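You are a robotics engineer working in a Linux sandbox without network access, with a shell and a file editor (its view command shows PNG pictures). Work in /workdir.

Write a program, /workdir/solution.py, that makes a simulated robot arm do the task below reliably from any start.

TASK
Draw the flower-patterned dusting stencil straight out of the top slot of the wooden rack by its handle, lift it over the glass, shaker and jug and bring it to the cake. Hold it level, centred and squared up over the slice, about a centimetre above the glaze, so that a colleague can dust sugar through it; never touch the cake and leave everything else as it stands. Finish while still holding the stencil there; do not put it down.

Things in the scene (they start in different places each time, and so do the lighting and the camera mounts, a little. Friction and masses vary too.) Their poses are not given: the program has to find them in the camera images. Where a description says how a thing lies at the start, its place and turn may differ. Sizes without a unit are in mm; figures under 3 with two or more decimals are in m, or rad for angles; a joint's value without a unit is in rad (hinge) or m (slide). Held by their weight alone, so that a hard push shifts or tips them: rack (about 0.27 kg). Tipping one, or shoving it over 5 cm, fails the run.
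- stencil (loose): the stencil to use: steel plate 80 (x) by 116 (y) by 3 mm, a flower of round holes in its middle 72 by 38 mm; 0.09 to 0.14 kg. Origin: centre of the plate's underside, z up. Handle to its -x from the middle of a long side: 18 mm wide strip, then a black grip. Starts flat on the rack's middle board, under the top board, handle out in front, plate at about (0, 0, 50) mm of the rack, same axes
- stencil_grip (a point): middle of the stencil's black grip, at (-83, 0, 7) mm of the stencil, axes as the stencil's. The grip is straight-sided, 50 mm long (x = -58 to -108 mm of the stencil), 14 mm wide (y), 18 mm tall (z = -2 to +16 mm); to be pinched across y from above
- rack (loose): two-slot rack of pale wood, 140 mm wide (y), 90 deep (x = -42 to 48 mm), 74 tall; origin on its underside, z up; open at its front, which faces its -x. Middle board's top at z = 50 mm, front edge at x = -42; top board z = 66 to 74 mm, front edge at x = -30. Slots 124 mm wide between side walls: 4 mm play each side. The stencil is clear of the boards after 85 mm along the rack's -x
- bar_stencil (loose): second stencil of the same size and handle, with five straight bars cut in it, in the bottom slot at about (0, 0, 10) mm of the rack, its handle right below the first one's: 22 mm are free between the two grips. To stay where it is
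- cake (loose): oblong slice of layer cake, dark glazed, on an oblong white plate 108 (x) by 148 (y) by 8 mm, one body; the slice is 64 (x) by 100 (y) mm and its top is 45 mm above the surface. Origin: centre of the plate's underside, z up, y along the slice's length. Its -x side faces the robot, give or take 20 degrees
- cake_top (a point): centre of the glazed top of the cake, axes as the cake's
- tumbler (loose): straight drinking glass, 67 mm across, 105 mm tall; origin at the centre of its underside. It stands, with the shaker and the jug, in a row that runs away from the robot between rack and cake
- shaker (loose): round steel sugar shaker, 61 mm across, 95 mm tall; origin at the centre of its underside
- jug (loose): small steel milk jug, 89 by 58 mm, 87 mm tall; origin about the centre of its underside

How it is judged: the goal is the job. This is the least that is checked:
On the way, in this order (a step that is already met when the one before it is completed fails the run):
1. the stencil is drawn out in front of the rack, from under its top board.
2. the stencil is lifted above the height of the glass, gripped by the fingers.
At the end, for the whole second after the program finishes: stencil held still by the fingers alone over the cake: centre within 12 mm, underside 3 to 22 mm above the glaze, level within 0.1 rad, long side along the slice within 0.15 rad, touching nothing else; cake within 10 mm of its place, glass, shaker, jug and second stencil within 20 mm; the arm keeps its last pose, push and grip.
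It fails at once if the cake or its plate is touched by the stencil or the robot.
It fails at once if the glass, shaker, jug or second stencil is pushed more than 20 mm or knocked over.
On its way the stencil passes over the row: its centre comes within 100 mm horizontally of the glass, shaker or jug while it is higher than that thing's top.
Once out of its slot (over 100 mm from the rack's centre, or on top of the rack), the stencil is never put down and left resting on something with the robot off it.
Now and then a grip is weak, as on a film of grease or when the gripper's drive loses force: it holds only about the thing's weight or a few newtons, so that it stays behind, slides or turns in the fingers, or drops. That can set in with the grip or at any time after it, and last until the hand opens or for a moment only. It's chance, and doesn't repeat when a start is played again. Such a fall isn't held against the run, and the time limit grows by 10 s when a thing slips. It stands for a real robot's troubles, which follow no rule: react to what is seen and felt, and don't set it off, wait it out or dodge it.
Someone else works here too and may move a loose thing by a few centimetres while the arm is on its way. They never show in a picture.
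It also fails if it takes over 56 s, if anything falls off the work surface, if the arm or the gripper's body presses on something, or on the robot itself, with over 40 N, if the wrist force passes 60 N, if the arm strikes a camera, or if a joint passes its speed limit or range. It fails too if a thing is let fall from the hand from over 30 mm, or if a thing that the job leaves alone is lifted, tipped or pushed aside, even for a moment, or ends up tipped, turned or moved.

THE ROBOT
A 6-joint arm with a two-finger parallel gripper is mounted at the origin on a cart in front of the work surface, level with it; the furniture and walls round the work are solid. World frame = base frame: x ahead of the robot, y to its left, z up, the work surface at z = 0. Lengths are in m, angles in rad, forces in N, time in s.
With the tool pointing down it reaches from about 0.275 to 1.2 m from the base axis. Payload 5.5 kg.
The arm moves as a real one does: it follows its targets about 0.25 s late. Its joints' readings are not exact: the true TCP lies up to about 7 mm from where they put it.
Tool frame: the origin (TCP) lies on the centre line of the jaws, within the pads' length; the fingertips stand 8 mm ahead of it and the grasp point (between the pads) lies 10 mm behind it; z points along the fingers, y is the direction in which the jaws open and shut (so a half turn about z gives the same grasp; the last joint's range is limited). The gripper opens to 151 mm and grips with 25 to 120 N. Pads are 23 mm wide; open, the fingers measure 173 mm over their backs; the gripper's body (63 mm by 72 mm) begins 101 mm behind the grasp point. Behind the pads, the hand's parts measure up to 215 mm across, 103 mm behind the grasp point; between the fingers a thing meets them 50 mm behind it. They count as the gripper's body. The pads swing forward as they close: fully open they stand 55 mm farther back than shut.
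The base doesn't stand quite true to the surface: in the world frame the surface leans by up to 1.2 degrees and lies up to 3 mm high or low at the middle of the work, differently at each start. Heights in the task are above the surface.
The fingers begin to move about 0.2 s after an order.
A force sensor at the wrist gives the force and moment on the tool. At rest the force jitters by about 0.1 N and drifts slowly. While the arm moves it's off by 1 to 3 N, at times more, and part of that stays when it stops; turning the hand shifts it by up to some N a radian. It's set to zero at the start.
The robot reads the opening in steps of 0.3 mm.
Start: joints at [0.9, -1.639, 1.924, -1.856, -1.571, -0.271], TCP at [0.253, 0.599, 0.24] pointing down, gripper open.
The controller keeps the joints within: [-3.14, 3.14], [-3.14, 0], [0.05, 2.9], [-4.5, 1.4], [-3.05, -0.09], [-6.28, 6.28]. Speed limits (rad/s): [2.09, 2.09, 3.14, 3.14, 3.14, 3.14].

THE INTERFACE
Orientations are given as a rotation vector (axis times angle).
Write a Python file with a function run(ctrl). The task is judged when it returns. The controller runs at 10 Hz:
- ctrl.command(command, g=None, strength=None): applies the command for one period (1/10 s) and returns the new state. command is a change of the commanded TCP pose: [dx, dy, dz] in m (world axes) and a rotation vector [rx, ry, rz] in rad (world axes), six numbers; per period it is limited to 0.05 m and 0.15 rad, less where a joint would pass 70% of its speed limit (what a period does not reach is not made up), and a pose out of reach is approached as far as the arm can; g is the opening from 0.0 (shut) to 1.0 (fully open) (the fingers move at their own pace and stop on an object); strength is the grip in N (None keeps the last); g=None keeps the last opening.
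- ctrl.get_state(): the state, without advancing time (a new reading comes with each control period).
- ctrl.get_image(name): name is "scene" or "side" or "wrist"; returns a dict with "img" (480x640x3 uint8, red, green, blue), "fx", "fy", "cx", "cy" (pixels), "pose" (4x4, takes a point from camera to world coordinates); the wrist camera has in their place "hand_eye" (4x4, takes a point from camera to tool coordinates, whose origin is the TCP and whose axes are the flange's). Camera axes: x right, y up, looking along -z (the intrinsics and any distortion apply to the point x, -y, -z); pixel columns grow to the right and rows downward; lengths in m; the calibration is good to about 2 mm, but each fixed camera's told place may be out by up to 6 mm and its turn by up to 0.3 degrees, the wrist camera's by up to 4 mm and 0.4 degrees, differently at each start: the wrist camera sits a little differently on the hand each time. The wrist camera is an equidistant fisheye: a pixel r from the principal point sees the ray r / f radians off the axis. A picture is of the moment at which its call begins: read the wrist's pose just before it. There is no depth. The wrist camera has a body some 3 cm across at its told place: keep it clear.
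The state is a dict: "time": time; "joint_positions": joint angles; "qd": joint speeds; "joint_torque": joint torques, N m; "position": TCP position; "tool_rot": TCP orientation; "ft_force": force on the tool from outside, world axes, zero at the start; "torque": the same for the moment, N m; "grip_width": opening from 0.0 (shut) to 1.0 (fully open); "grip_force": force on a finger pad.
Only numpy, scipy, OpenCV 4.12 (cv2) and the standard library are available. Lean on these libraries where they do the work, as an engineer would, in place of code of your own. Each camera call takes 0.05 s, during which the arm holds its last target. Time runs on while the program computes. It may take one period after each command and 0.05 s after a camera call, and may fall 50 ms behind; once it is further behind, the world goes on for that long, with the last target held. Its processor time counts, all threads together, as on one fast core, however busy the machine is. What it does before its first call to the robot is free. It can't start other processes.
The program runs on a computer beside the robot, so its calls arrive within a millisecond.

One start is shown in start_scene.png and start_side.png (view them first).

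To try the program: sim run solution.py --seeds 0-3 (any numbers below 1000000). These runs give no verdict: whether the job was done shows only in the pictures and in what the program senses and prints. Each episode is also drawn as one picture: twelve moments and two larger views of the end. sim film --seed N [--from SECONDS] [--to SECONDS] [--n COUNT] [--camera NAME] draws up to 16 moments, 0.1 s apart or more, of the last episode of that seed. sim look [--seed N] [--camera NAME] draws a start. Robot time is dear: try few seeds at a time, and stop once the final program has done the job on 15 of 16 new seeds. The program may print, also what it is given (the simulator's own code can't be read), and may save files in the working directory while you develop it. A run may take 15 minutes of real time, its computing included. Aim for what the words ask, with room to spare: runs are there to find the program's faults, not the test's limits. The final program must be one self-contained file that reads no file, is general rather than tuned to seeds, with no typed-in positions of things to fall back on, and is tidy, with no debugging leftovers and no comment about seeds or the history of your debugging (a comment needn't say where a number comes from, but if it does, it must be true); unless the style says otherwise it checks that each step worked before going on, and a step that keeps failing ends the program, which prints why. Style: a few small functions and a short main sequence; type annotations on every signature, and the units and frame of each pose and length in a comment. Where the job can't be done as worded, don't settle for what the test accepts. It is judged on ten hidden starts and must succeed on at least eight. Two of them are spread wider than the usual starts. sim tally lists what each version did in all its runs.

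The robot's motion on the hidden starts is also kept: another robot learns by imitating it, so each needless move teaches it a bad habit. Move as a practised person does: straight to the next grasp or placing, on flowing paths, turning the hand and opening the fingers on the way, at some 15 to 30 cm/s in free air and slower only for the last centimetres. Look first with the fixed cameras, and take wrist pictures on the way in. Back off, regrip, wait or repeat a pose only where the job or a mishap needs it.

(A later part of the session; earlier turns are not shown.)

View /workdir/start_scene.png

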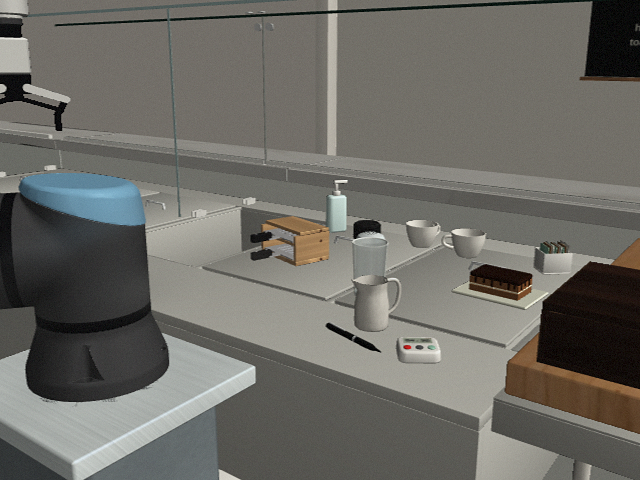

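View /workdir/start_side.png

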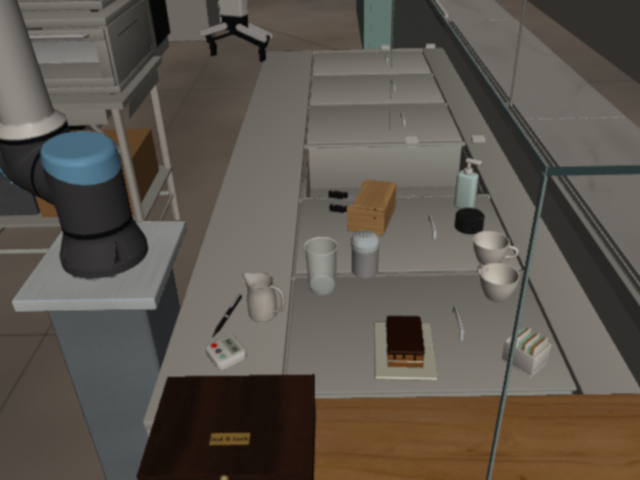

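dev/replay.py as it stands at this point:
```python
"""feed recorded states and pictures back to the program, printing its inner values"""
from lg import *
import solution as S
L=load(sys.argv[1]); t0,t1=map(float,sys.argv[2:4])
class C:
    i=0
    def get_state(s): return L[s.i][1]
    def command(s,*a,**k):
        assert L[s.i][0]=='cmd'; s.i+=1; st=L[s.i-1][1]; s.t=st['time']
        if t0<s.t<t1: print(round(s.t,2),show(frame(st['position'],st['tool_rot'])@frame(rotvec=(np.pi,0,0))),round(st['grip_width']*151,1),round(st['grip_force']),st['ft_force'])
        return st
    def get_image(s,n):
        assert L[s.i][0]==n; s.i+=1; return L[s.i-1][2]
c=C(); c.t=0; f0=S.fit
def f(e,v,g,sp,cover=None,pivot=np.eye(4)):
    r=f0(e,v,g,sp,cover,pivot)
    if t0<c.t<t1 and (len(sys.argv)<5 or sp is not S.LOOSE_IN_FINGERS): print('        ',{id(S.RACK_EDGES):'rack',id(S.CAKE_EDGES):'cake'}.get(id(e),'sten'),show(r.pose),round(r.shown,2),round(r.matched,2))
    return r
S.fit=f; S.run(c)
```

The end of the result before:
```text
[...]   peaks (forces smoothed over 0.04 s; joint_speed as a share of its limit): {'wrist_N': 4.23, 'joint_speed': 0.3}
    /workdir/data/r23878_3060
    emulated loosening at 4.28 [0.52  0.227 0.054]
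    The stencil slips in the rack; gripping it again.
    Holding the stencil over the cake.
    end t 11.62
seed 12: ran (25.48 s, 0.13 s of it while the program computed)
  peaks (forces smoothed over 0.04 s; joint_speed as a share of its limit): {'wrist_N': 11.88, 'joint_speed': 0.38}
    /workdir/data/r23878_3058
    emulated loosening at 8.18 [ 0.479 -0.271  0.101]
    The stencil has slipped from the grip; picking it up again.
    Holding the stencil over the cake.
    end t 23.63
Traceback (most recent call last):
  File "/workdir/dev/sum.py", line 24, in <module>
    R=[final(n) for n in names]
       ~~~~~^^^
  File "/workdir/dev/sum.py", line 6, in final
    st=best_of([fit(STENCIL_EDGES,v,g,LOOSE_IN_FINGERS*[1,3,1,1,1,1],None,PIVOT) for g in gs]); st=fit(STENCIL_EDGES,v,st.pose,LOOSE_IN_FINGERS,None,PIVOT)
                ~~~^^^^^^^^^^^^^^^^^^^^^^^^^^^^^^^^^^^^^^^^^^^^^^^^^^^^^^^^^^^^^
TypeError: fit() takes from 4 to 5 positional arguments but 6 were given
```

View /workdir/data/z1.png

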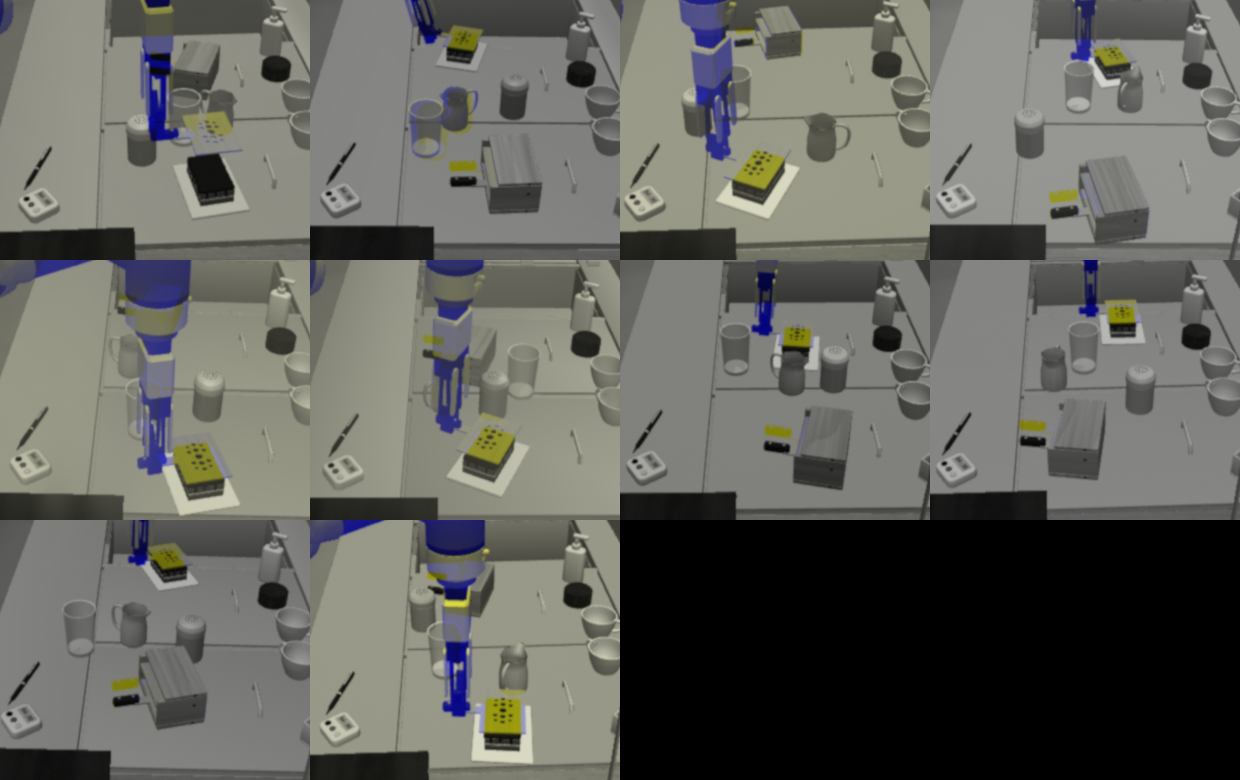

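```bash
cd /workdir; python3 - <<'E'
s=open('dev/sum.py').read()
s=s.replace("import re\n","import re\nimport solution as S\ndef fit(e,v,g,sp,cover=None,pivot=np.eye(4)): return S.fit(e,[v if cover is None else v.behind(cover)],g,sp,pivot)\n")
open('dev/sum.py','w').write(s)
s=open('dev/replay.py').read()
s=s.replace("sp,cover=None,pivot","sp,pivot").replace("sp,cover,pivot","sp,pivot")
open('dev/replay.py','w').write(s)
E
python3 dev/sum.py data/o_*.txt; cat solution.py | sed -n '1,45p;85,150p;268,700p'; awk 'length>120' solution.py; wc solution.py
```

```text
r23878_3063 wrist rim: [-0.4  0.8  7.4  0.3 -0.1  0. ] 0.35/0.38 | scene gap 4.8 (0.72 0.77) minF 0.0
r23878_3061 wrist rim: [-1.1 -0.1 10.8  0.4 -1.2 -0. ] 0.31/0.31 | scene gap 11.0 (0.58 0.48) minF 0.0
r23878_3060 wrist rim: [-0.8 -0.  12.8 -0.9 -0.3 -0.3] 0.34/0.34 | scene gap 11.0 (0.68 0.84) minF 0.0
r23878_3058 wrist rim: [-1.5  0.  10.6  0.5 -1.1  0.1] 0.46/0.48 | scene gap 11.8 (0.70 0.72) minF 0.0
"""Draw the flower stencil out of its rack and hold it level over the cake.

The fixed cameras find rack and cake roughly. A wrist picture after every
command refines them and watches how the stencil sits in the fingers.

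Lengths are in m, angles in rad, times in s, forces in N. A pose is a 4x4 matrix
from a thing's own frame to the world frame, unless a comment names another one.
A place is (x, y, heading) on the work surface, in the world frame.
"""
from copy import copy
from dataclasses import dataclass
from functools import cached_property
from typing import Any, Callable, NamedTuple, Optional, Sequence

import cv2
import numpy as np
from scipy.spatial.transform import Rotation

Array = np.ndarray
Vector = Sequence[float] | Array
Patches = list[tuple[Array, str, float]]  # points (m, thing's frame), their colour cue, weight

CYCLE = 0.15  # s, one command and one wrist picture
FREE_SPEED, DRAW_SPEED, LANDING_SPEED = 0.26, 0.09, 0.035  # m/s
TURN_SPEED = 0.7  # rad/s
FULL_OPENING, APPROACH_OPENING, LIGHT_PINCH = 0.151, 0.040, 0.0125  # m between the pads
PAD_SWING = 0.001  # m that the pads push along the tool's z as they tighten
GRIP_FORCE, CRASH_FORCE = 60.0, 45.0  # N
SLOT_HEIGHT, SLOT_LIFT = 0.050, 0.006  # m along the rack's z: middle board, and lift off it
DRAW_LENGTH, STILL_ON_BOARD = 0.100, 0.062  # m along the rack's -x
CRUISE_HEIGHT = 0.165  # m, world z of the TCP; the glass is 0.105 tall
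HOLD_HEIGHT = 0.045 + 0.012  # m, stencil's underside along the cake's z
OVERHANG = 0.118  # m from the pinch to the stencil's far edge
MAX_HAND_TILT = 0.5  # rad by which the hand may lean to level a turned stencil
LAY_RADIUS = 0.15  # m, horizontal sweep of the hand as it swings a hanging stencil flat
WORK_CENTRE, WORK_SPAN = (0.6, -0.03, 0.0), (0.24, 0.48, 0.55)  # places searched at the start
TRIES = 4


class Failure(Exception):
    """A step could not be done; the message says why."""


# ---------------------------------------------------------------- geometry

def grid(xs: Vector, ys: Vector, zs: Vector) -> Array:
    """All combinations of three coordinates, one to a row."""
    return np.stack(np.meshgrid(xs, ys, zs), -1).reshape(-1, 3)


def ring(x0: float, x1: float, half_y: float, z: float) -> Array:
    """Points (m) round a level rectangle."""
    points = grid(np.linspace(x0, x1, 4), np.linspace(-half_y, half_y, 5), [z])
    return points[np.isin(points[:, 0], (x0, x1)) | (np.abs(points[:, 1]) == half_y)]


# ---------------------------------------------------------------- models of the things
# All lengths are in m in the thing's own frame. A row of an edge model holds a
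# point, its outward normal, the z that forms the outline when the camera sees the
# wall below that point, and a colour: the RGB weights by which inside exceeds
# outside, and a weight for a change of colour of any kind.

def box_edges(x0: float, x1: float, half_y: float, top: float, foot: float, colour: Vector) -> Array:
    """Edge model of an upright box."""
    xs = np.arange(x0 + 0.005, x1 - 0.0049, 0.004)
    ys = np.arange(0.005 - half_y, half_y - 0.0049, 0.004)
    rows = [(x, y, top, sign, 0, 0) for x, sign in ((x0, -1), (x1, 1)) for y in ys]
    rows += [(x, sign * half_y, top, 0, sign, 0) for sign in (-1, 1) for x in xs]
    return np.array([(*row, foot, *colour) for row in rows])


def disc_edges(x: float, y: float, z: float, radius: float, colour: Vector, count: int) -> Array:
    """Edge model of a level disc."""
    turns = np.linspace(0, 2 * np.pi, count, endpoint=False)
    return np.array([(x + radius * c, y + radius * s, z, c, s, 0, z, *colour)
                     for c, s in zip(np.cos(turns), np.sin(turns))])


WARMER, BRIGHTER = np.array([(0.5, 0, -0.5, 0), (0.33, 0.33, 0.33, 0)])
STEEL, HOLE = (-0.75, -0.75, 1.5, 1), (0.75, 0.75, -1.5, 1)  # steel is mostly bluer than what lies behind it
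COLOUR_AXES = np.array([(0.23, 0.23, 0.23), (-1, -1, 2), (2, -2, 0)])  # hue counts for more than brightness
RACK_EDGES = box_edges(-0.030, 0.048, 0.070, 0.0722, 0.0, WARMER)  # the top board's edges are rounded
RACK_EDGES[RACK_EDGES[:, 3] == -1, 6] = 0.0722  # the open front has no wall
CAKE_EDGES = np.r_[box_edges(-0.0318, 0.0318, 0.0498, 0.0432, 0.0095, -BRIGHTER),
                   box_edges(-0.0529, 0.0529, 0.0729, 0.008, 0.005, BRIGHTER)]
HOLES = {(sx * x, sy * y, radius) for sx in (-1, 1) for sy in (-1, 1) for x, y, radius in
         ((0, 0, 0.0065), (0, 0.0165, 0.005), (0, 0.031, 0.004), (0.0135, 0.0135, 0.004))}
STENCIL_EDGES = np.vstack([box_edges(-0.040, 0.040, 0.058, 0.003, 0.003, STEEL),
                           *[disc_edges(x, y, 0.003, radius, HOLE, 6) for x, y, radius in sorted(HOLES)],
                           *[disc_edges(x, 0, 0.016, 0.0028, BRIGHTER, 12) for x in (-0.070, -0.096)]])  # rivets

RACK_PATCHES: Patches = [
    (ring(-0.026, 0.044, 0.066, 0.074), "wood", 1.0),
    (grid([-0.038, 0, 0.044], [-0.066, 0.066], [0.004, 0.035]), "wood", 0.7),
    (grid(np.linspace(-0.104, -0.062, 4), [-0.003, 0.003], [0.017, 0.057]), "dark", 0.7),
    (grid([-0.13, -0.1, -0.08], [-0.04, 0.04], [0.03]), "pale", 0.5)]
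CAKE_PATCHES: Patches = [
    (ring(-0.029, 0.029, 0.047, 0.045), "dark", 1.0),
    (np.r_[ring(-0.029, 0.029, 0.047, 0.045), ring(-0.029, 0.029, 0.047, 0.012)], "brown", 1.0),
    (ring(-0.048, 0.048, 0.068, 0.007), "white", 0.7)]
CAKE_SURROUNDINGS: Patches = [  # tell the cake from the corner of a big brown thing
    *[(grid([sign * 0.07], np.linspace(-0.08, 0.08, 5), [0.02]), "pale", 0.5) for sign in (-1, 1)],
    *[(grid(np.linspace(-0.06, 0.06, 5), [sign * 0.1], [0.02]), "pale", 0.5) for sign in (-1, 1)]]
ROOM_PATCHES: Patches = [(grid(np.linspace(-0.19, 0.07, 14), np.linspace(-0.075, 0.075, 9), [0.0]), "bare", 1.0)]

RACK_TOP = ring(-0.032, 0.050, 0.072, 0.074)  # outlines that hide what lies behind them
STENCIL_PLATE = ring(-0.041, 0.041, 0.059, 0.003)
PIVOT = frame((-0.078, 0, 0.007))  # where the pads pinch the grip, stencil frame
SLOT_PINCH = frame((-0.078, 0, -0.002), (np.pi, 0, 0))  # tool pose in the stencil's frame
TABLE_PINCH = frame((-0.078, 0, 0.012), (np.pi, 0, 0))  # the same, fingertips clear of the surface
PROPPED = ((0, 0), (0, -0.2), (0, -0.4), (0.25, -0.2), (-0.25, -0.2))  # roll and pitch (rad) of a fallen stencil
    normals = along[:, ::-1] * (1, -1) / np.linalg.norm(along, axis=1)[:, None]
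    normals *= np.sign(((view.project(apply(pose, points + 1e-3 * outward)) - pixels) * normals).sum(1))[:, None]
    offsets, contrast = edge_offsets(view, pixels, normals, edges[:, 7:], reach)
    slopes = np.stack([((view.project(apply(moved(change + nudge), points)) - pixels) * normals).sum(1) / 1e-4
                       for nudge in np.eye(6) * 1e-4], 1)
    shown = view.shows(pixels)
    return offsets, slopes, shown, shown & (contrast > 5)


def fit(edges: Array, views: list[View], guess: Array, spread: Array, pivot: Array = np.eye(4)) -> Fit:
    """Move a guessed pose, turning it about a pivot in its own frame, until its edges meet the pictures'."""
    change, unpivot = np.zeros(6), np.linalg.inv(pivot)

    def moved(by: Array) -> Array:
        return guess @ pivot @ frame(by[:3], by[3:]) @ unpivot

    for reach in (8, 4, 3):
        equations = [edge_equations(edges, view, moved, change, reach) for view in views]
        offsets, slopes, shown, found = map(np.concatenate, zip(*equations))
        update = np.zeros(6)
        for scale in (reach, reach / 2, 1, 0.7, 0.7):  # pixels; ever stricter with outliers
            weights = found / (1 + ((offsets - slopes @ update) / scale) ** 2) ** 2
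            update = np.linalg.solve(slopes.T * weights @ slopes + np.diag(spread ** -2),
                                     slopes.T @ (weights * offsets) - change / spread ** 2)
        change = change + update
    matched = found & (np.abs(offsets - slopes @ update) < 1)
    return Fit(moved(change), float(shown.mean()), float(matched.mean()))


def best_of(fits: Sequence[Fit]) -> Fit:
    """The fit with most edge points matched."""
    return max(fits, key=lambda result: result.matched)


def track(patches: Patches, edges: Array, view: View, known: Array) -> Fit:
    """Fit a thing on the surface where it was last seen, or nearby if it isn't there."""
    result = fit(edges, [view], levelled(known), ON_SURFACE)
    if not result.good(0.15, 0.8) and view.shows(view.project(known[:3, 3])):
        nearby, _ = search(patches, [view], known, (0.06, 0.06, 0.36))
        result = best_of([result, fit(edges, [view], nearby, ON_SURFACE)])
    return result


# ---------------------------------------------------------------- the arm

class Arm:
    """Moves the tool smoothly, one cycle at a time, and keeps the latest wrist picture."""

    def __init__(self, ctrl: Any) -> None:
        self.ctrl = ctrl
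        self.state = ctrl.get_state()
        self.target = self.tool  # commanded tool pose
        self.velocity = np.zeros(6)  # of the target: m/s and rad/s, world axes
        self.opening = APPROACH_OPENING  # m, commanded
        self.camera_shifts: list[float] = []  # m along the tool's y, measured on the fingers
        self.view: View

    @property
    def tool(self) -> Array:
        """Measured tool pose."""
        return frame(self.state["position"], self.state["tool_rot"])

    @property
    def width(self) -> float:
        """Measured opening (m)."""
        return self.state["grip_width"] * FULL_OPENING

    @property
    def camera_shift(self) -> float:
        """How far (m, along the tool's y) the wrist camera sits from its told place."""
        return float(np.median(self.camera_shifts or [0.0]))

    def look(self, name: str) -> View:
        """Take a picture; for the wrist camera this must directly follow a command."""
        shot = self.ctrl.get_image(name)
        if name == "wrist":
            return View(shot, self.tool @ frame((0, self.camera_shift, 0)) @ shot["hand_eye"])
        return View(shot, np.asarray(shot["pose"]))

    def step(self, goal: Array, across: float = FREE_SPEED, upright: float = FREE_SPEED) -> None:
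        """Go one cycle towards a tool pose, within a horizontal and a vertical speed (m/s)."""
        error = offset(self.target, goal)
        for axes, limit, brake in ((slice(0, 2), across, 0.35), (slice(2, 3), upright, 0.45),
                                   (slice(3, 6), TURN_SPEED, 1.2)):
            distance = np.linalg.norm(error[axes]) + 1e-9
            speed = min(limit, np.sqrt(brake * distance), distance / (1.15 * CYCLE))
            change = error[axes] / distance * speed - self.velocity[axes]
            self.velocity[axes] += change * min(1, 1.5 * brake * CYCLE / (np.linalg.norm(change) + 1e-9))
        move = self.velocity * CYCLE
        position = self.target[:3, 3] + move[:3]
        self.target = frame(rotvec=move[3:]) @ self.target
        self.target[:3, 3] = position
        self.state = self.ctrl.command(move, g=self.opening / FULL_OPENING, strength=GRIP_FORCE)
        self.view = self.look("wrist")
        if np.linalg.norm(self.state["ft_force"]) > CRASH_FORCE:
            raise Failure("the hand ran into something")

    def swoop(self, goal: Array) -> None:
        """Go one cycle along an arch: up to the cruise height, over, and down on a tool pose."""
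        turn = offset(self.target, goal)[3:]
        if abs(turn[2]) > np.pi / 2 and abs(self.state["joint_positions"][5] - turn[2]) > 1.5 * np.pi:
            turn *= 1 - 2 * np.pi / np.linalg.norm(turn)  # the other way round keeps the last joint in range
        angle, height = np.linalg.norm(turn) + 1e-9, self.target[2, 3]
        distance = max(gap(self.target, goal), 0.08 * angle)
        floor = max(goal[2, 3], min(CRUISE_HEIGHT, goal[2, 3] + 3.5 * (distance - 0.005)))
        aim = goal.copy()
        aim[2, 3] = np.clip(height, floor, floor + 0.2 * max(distance - 0.1, 0))
        clear = float(ramp(height, floor - 0.045, floor - 0.02))
        aim[:3, :3] = (frame(rotvec=clear * turn * min(1, 1 / angle)) @ self.target)[:3, :3]
        self.step(aim, clear * FREE_SPEED, min(0.2, LANDING_SPEED + 2 * abs(aim[2, 3] - height)))

    def halt(self) -> None:
        """Stop the target where it is."""
        self.velocity[:] = 0

    def reached(self, goal: Array, tolerance: float) -> bool:
        """Whether tool and target are within a tolerance (m) of a pose, and turned to match."""
        errors = np.array([offset(self.tool, goal), offset(self.target, goal)]) / (1, 1, 1, 8, 8, 8)
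        return bool(np.linalg.norm(errors.reshape(4, 3), axis=1).max() < tolerance)

    def move(self, goal: Array, speed: float = FREE_SPEED, tolerance: float = 0.01) -> None:
        """Go directly to a tool pose at a speed (m/s), to within a tolerance (m)."""
        for _ in range(60):
            if self.reached(goal, tolerance):
                return
            self.step(goal, speed, speed)
        raise Failure("the arm cannot reach its goal")


def centre_camera(arm: Arm) -> None:
    """Measure the wrist camera's sideways error from where the open pads appear."""
    pads = grid([0.0115], [-arm.width / 2, arm.width / 2], np.linspace(-0.020, -0.008, 7))  # m, tool frame
    pixels = arm.view.project(apply(arm.tool, pads))
    inward = np.repeat([(1.0, 0), (-1.0, 0)], 7, axis=0)
    offsets, contrast = edge_offsets(arm.view, pixels, inward, np.tile(-BRIGHTER, (14, 1)), 14)
    if contrast.min() > 25:
        left, right = np.median(offsets.reshape(2, -1), axis=1)
        metres_per_pixel = arm.width / np.ptp(pixels[:, 0].reshape(2, -1).mean(1))
        arm.camera_shifts.append(arm.camera_shift - (left - right) / 2 * metres_per_pixel)


class Grip:
    """Closes the fingers on the stencil and follows how it sits in them."""

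    def __init__(self, arm: Arm, stencil: Array, cover: Optional[Array] = None) -> None:
        self.arm = arm
        self.held = np.linalg.inv(arm.tool) @ stencil  # stencil pose in the tool frame
        self.seen = True  # whether the latest picture bears that pose out
        self.measure(cover)
        self.first = self.held  # the same, as it sat when last known to be firm
        self.slips = 0
        self.squeeze()

    @property
    def stencil(self) -> Array:
        """The stencil's pose."""
        return self.arm.tool @ self.held

    @property
    def droop(self) -> float:
        """Angle (rad) by which the stencil has turned nose down from square to the fingers."""
        return float(np.arctan2(self.held[2, 0], self.held[0, 0]))

    @property
    def empty(self) -> bool:
        """Whether there is nothing between the fingers."""
        return self.arm.width < 0.003 or self.arm.state["grip_force"] < 0.3

    @property
    def strong(self) -> bool:
        """Whether the fingers press on the grip about as hard as ordered."""
        return not self.empty and self.arm.state["grip_force"] > 0.6 * GRIP_FORCE

    @property
    def usable(self) -> bool:
        """Whether a hold that has slipped is fit to go on with."""
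        return self.strong and self.seen and self.droop < MAX_HAND_TILT and self.slips < 3

    @property
    def clear_height(self) -> float:
        """Height (m, world z) of the TCP at which the drooping stencil clears the row."""
        return CRUISE_HEIGHT + OVERHANG * (np.sin(max(self.droop, 0)) if self.seen else 1)

    def squeeze(self) -> None:
        """Close the fingers until they press hard or have had time to, giving way to the pads' forward swing."""
        self.arm.opening = 0.0
        start = self.arm.target
        for cycle in range(6):
            self.arm.step(frame((0, 0, PAD_SWING * min(cycle, 1))) @ start)
            if self.strong:
                return

    def accept(self, result: Fit) -> bool:
        """Take a fit as the stencil's pose if it is good; returns whether it was."""
        self.seen = result.good(0.15, 0.5)
        if self.seen:
            self.held = np.linalg.inv(self.arm.tool) @ result.pose
        return self.seen

    def measure(self, cover: Optional[Array] = None) -> bool:
        """Update the stencil's pose from the latest picture; False if it isn't about where it was."""
        view = self.arm.view if cover is None else self.arm.view.behind(cover)
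        return self.accept(fit(STENCIL_EDGES, [view], self.stencil, IN_FINGERS, PIVOT))

    def rediscover(self) -> bool:
        """Look for the stencil at every angle to which it can have swung, slid out a little or not."""
        guesses = [self.arm.tool @ frame(rotvec=(0, self.droop - angle, 0)) @ self.held @ frame((slide, 0, 0))
                   for angle in np.arange(0, 1.7, 0.14) for slide in (0, 0.01)]
        rough = best_of([fit(STENCIL_EDGES, [self.arm.view], guess, LOOSE_IN_FINGERS, PIVOT) for guess in guesses])
        return self.accept(fit(STENCIL_EDGES, [self.arm.view], rough.pose, LOOSE_IN_FINGERS, PIVOT))

    def firm(self, sag: float, cover: Optional[Array] = None) -> bool:
        """Whether the grip is strong and the stencil has not slid, reared up or sagged by over `sag` (rad)."""
        self.measure(cover)
        slip = offset(self.first @ PIVOT, self.held @ PIVOT)  # tool axes
        return self.strong and self.seen and np.linalg.norm(slip[:3]) < 0.005 and -sag < slip[4] < 0.06


# ---------------------------------------------------------------- the steps of the job

@dataclass
class Scene:
    """The latest poses of rack and cake, and the side camera's picture of the start."""
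    rack: Array
    cake: Array
    overview: View


def survey(arm: Arm) -> Scene:
    """Find rack and cake with the fixed cameras."""
    centre = frame(WORK_CENTRE)
    for _ in range(TRIES):
        views = [arm.look("side"), arm.look("scene")]
        rack, rack_score = search(RACK_PATCHES, views, centre, WORK_SPAN)
        cake, cake_score = search(CAKE_PATCHES + CAKE_SURROUNDINGS, views, centre, WORK_SPAN)
        if min(rack_score, cake_score) > 0.4:
            cake, _ = search(CAKE_PATCHES, views, frame(cake[:3, 3]), (0.03, 0.03, 0.55))
            return Scene(rack, cake, views[0])
    raise Failure(f"cannot find the {'rack' if rack_score < cake_score else 'cake'}")


def find_in_slot(view: View, rack: Array, slot: Array, shifts: Vector) -> Optional[Array]:
    """The stencil's pose in the rack's frame, sought at shifts (m) along the x of an earlier such pose."""
    views = [view.behind(apply(rack, RACK_TOP))]
    result = best_of([fit(STENCIL_EDGES, views, rack @ slot @ frame((x, 0, 0)), SLID_ONLY) for x in shifts])
    return np.linalg.inv(rack) @ result.pose if result.good(0.15, 0.66) else None


def reach_into_rack(arm: Arm, scene: Scene, slot: Array) -> Array:
    """Bring the open fingers round the upper grip. Takes and returns the stencil's pose in the rack's frame."""
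    sighted = False
    for _ in range(90):
        goal = scene.rack @ slot @ SLOT_PINCH
        if sighted and arm.reached(goal, 0.0012):
            return slot
        arm.swoop(goal if sighted or arm.reached(goal, 0.008) else frame((0, 0, 0.06)) @ goal)
        if arm.tool[2, 3] > 0.12 and abs(arm.width - APPROACH_OPENING) < 0.001:
            centre_camera(arm)
        if gap(arm.tool, goal) < 0.25:
            rack = track(RACK_PATCHES, RACK_EDGES, arm.view, scene.rack)
            if rack.good(0.7):
                scene.rack = rack.pose
                seen = find_in_slot(arm.view, scene.rack, slot, (0,) if sighted else (-0.004, 0, 0.004))
                if seen is not None:
                    slot, sighted = seen, True
    raise Failure("cannot line the fingers up with the stencil in the rack")


def draws_freely(arm: Arm, scene: Scene, grip: Grip, sag: float) -> bool:
    """Whether the stencil follows the fingers, to within a sag (rad), and the rack stays behind."""
    rack = fit(RACK_EDGES, [arm.view], scene.rack, SLID_ONLY)
    return grip.firm(sag, apply(scene.rack, RACK_TOP)) and rack.good(0.2, 0.5) and gap(rack.pose, scene.rack) < 0.006


def draw_out(arm: Arm, scene: Scene, grip: Grip, sag: float) -> bool:
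    """Ease the stencil off its board and pull it straight out; False if it slips while the board can still bear it."""
    start = arm.tool
    lifted = frame((0, 0, SLOT_LIFT - PAD_SWING)) @ arm.target
    drawn = scene.rack @ frame((-DRAW_LENGTH, 0, SLOT_HEIGHT + SLOT_LIFT)) @ SLOT_PINCH
    goal = lifted
    for _ in range(30):
        if not draws_freely(arm, scene, grip, sag) and gap(start, arm.tool) < STILL_ON_BOARD:
            return False
        if gap(arm.target, drawn) < 0.008:
            return True
        if arm.reached(lifted, 0.003):
            goal = drawn
        arm.step(goal, DRAW_SPEED)
    raise Failure("the arm cannot draw the stencil out")


def push_back(arm: Arm, scene: Scene, grip: Grip, slot: Array) -> Optional[Array]:
    """Return a slipping stencil to its slot and let go.

    Takes and returns its pose in the rack's frame; returns None if it has fallen out.
    """
    arm.halt()
    for _ in range(20):
        slid = offset(grip.first @ PIVOT, grip.held @ PIVOT)[0]  # m along the tool's x
        goal = scene.rack @ slot @ frame((-slid, 0, SLOT_LIFT / 2)) @ SLOT_PINCH
        if arm.reached(goal, 0.002) or arm.width < 0.003:
            break
        arm.step(goal, DRAW_SPEED)
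        grip.measure(apply(scene.rack, RACK_TOP))
    release(arm)
    return find_in_slot(arm.view, scene.rack, slot, np.arange(-0.032, 0.01, 0.004))


def release(arm: Arm) -> None:
    """Open the fingers where they are."""
    arm.opening = APPROACH_OPENING
    for _ in range(8):
        arm.step(arm.target)
        if arm.width > 0.7 * APPROACH_OPENING:
            return
    raise Failure("the fingers do not open")


def take_from_rack(arm: Arm, scene: Scene) -> Grip:
    """Grip the upper stencil and draw it out, gripping afresh if it slips."""
    slot = frame((0, 0, SLOT_HEIGHT))  # stencil pose in the rack's frame
    for attempt in range(TRIES):
        slot = reach_into_rack(arm, scene, slot)
        grip = Grip(arm, scene.rack @ slot, apply(scene.rack, RACK_TOP))
        if draw_out(arm, scene, grip, 0.028 + 0.005 * attempt):
            return grip
        print("The stencil slips in the rack; gripping it again.")
        returned = push_back(arm, scene, grip, slot)
        if returned is None:
            return pick_up(arm, scene, grip.stencil)
        slot = returned
    raise Failure("the stencil keeps slipping in the rack")


def watch_cake(view: View, scene: Scene, sightings: list[tuple[View, float]]) -> bool:
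    """Refine the cake's pose from a view and the earlier ones, kept with their matched shares; False if unseen."""
    result = track(CAKE_PATCHES, CAKE_EDGES, view, scene.cake)
    if not result.good(0.2, 0.65):
        return False
    if not sightings or gap(result.pose, scene.cake) > 0.01:  # it has been moved
        scene.cake = result.pose
        sightings.clear()
    sightings.append((view, result.matched))
    scene.cake = fit(CAKE_EDGES, [seen for seen, _ in sightings[-6:]], levelled(scene.cake), ON_SURFACE).pose
    return True


def check_rim(view: View, scene: Scene) -> bool:
    """Trim the cake's place by what shows of it round the stencil; False if that isn't where it should be."""
    result = fit(CAKE_EDGES, [view], scene.cake, SLID_ONLY)
    if result.good(0.12, 0.7):
        scene.cake = result.pose
    return result.good(0.12, 0.7)


def carry_to_cake(arm: Arm, scene: Scene, grip: Grip) -> bool:
    """Lift the stencil over the row and lower it into place above the cake; False if it slips."""
    sightings: list[tuple[View, float]] = []
    lookout, stalled = (0, 0, 0.1), 0  # m from the hold, cake's axes: where to head until the cake is measured
    for _ in range(130):
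        measured = sum(share for _, share in sightings) > 0.9
        hold = scene.cake @ frame((0, 0, HOLD_HEIGHT))
        goal = (hold if measured else hold @ frame(lookout)) @ np.linalg.inv(grip.held)
        arm.swoop(goal)
        if not grip.firm(0.05):
            return False
        view = arm.view.behind(apply(grip.stencil, STENCIL_PLATE))
        landing = measured and gap(grip.stencil, scene.cake) < 0.04
        seen = check_rim(view, scene) if landing else watch_cake(view, scene, sightings)
        if landing and seen and arm.reached(goal, 0.002) and gap(grip.stencil, scene.cake) < 0.003:
            return True
        stalled += arm.reached(goal, 0.004) and not seen
        if stalled > 2:
            print("The cake is not where it was; backing off to look.")
            sightings, lookout, stalled = [], (-0.14, 0, 0.1), 0
    raise Failure("cannot see the cake well enough to centre the stencil over it")


def steady_aloft(arm: Arm, grip: Grip) -> None:
    """Stop, and rise until a swinging stencil clears the row and has come to rest or fallen."""
    arm.halt()
    goal, before = arm.target.copy(), grip.droop
    for _ in range(20):
        if not grip.measure():
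            grip.rediscover()
        goal[2, 3] = max(goal[2, 3], grip.clear_height)
        if grip.empty or arm.reached(goal, 0.015) and abs(grip.droop - before) < 0.01:
            return
        before = grip.droop
        arm.step(goal)


def bare_spot(scene: Scene, near: Array) -> Array:
    """Pose of a nearby bare patch of surface, with room for the stencil behind its origin."""
    places = grid(np.arange(0.34, 0.75, 0.02), np.arange(-0.44, 0.45, 0.02), np.arange(-1.6, 1.7, 0.4))
    places = places[places[:, 0] - LAY_RADIUS * np.cos(places[:, 2]) > 0.33]
    detour = np.linalg.norm(places[:, :2] - near[:2, 3], axis=1) + 0.1 * np.abs(places[:, 2] - heading(near))
    bareness = match(ROOM_PATCHES, [scene.overview], places)
    best = (bareness - 0.1 * detour).argmax()
    if bareness[best] < 0.8:
        raise Failure("there is no bare spot on which to level the stencil")
    x, y, turn = places[best]
    rack_share = ramp(y, scene.cake[1, 3], scene.rack[1, 3])
    return frame((x, y, rack_share * scene.rack[2, 3] + (1 - rack_share) * scene.cake[2, 3]), (0, 0, turn))


def on_arc(spot: Array, angle: float) -> Array:
    """Tool pose at an elevation (rad) on an arc down behind a spot, leaning so that the stencil cannot jam."""
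    position = (-LAY_RADIUS * np.cos(angle), 0, 0.015 + 0.135 * np.sin(angle))
    return spot @ frame(position, (0, -min(angle, MAX_HAND_TILT), 0)) @ frame(rotvec=(np.pi, 0, 0))


def level_on_surface(arm: Arm, scene: Scene, grip: Grip) -> bool:
    """Rest the stencil's far edge on a bare spot and swing its handle down, unless it needs that no longer.

    Returns whether the fingers hold it firmly again.
    """
    spot, droop = bare_spot(scene, arm.tool), grip.droop
    above = on_arc(spot, np.pi / 2)
    for _ in range(50):
        above[2, 3] = max(arm.target[2, 3], grip.clear_height)
        arm.step(above, 0.18)
        grip.measure()
        if grip.usable or grip.empty:
            return grip.usable
        if arm.reached(above, 0.02):
            break
    holds = grip.strong and grip.seen and abs(grip.droop - droop) < 0.08  # it has followed the leaning hand
    arm.opening = LIGHT_PINCH
    arm.move(on_arc(spot, np.pi / 2), 0.18, 0.03)
    for angle in np.arange(np.pi / 2, 0, -0.08):
        arm.step(on_arc(spot, angle))
        grip.measure()
  776  5091 38995 solution.py
```

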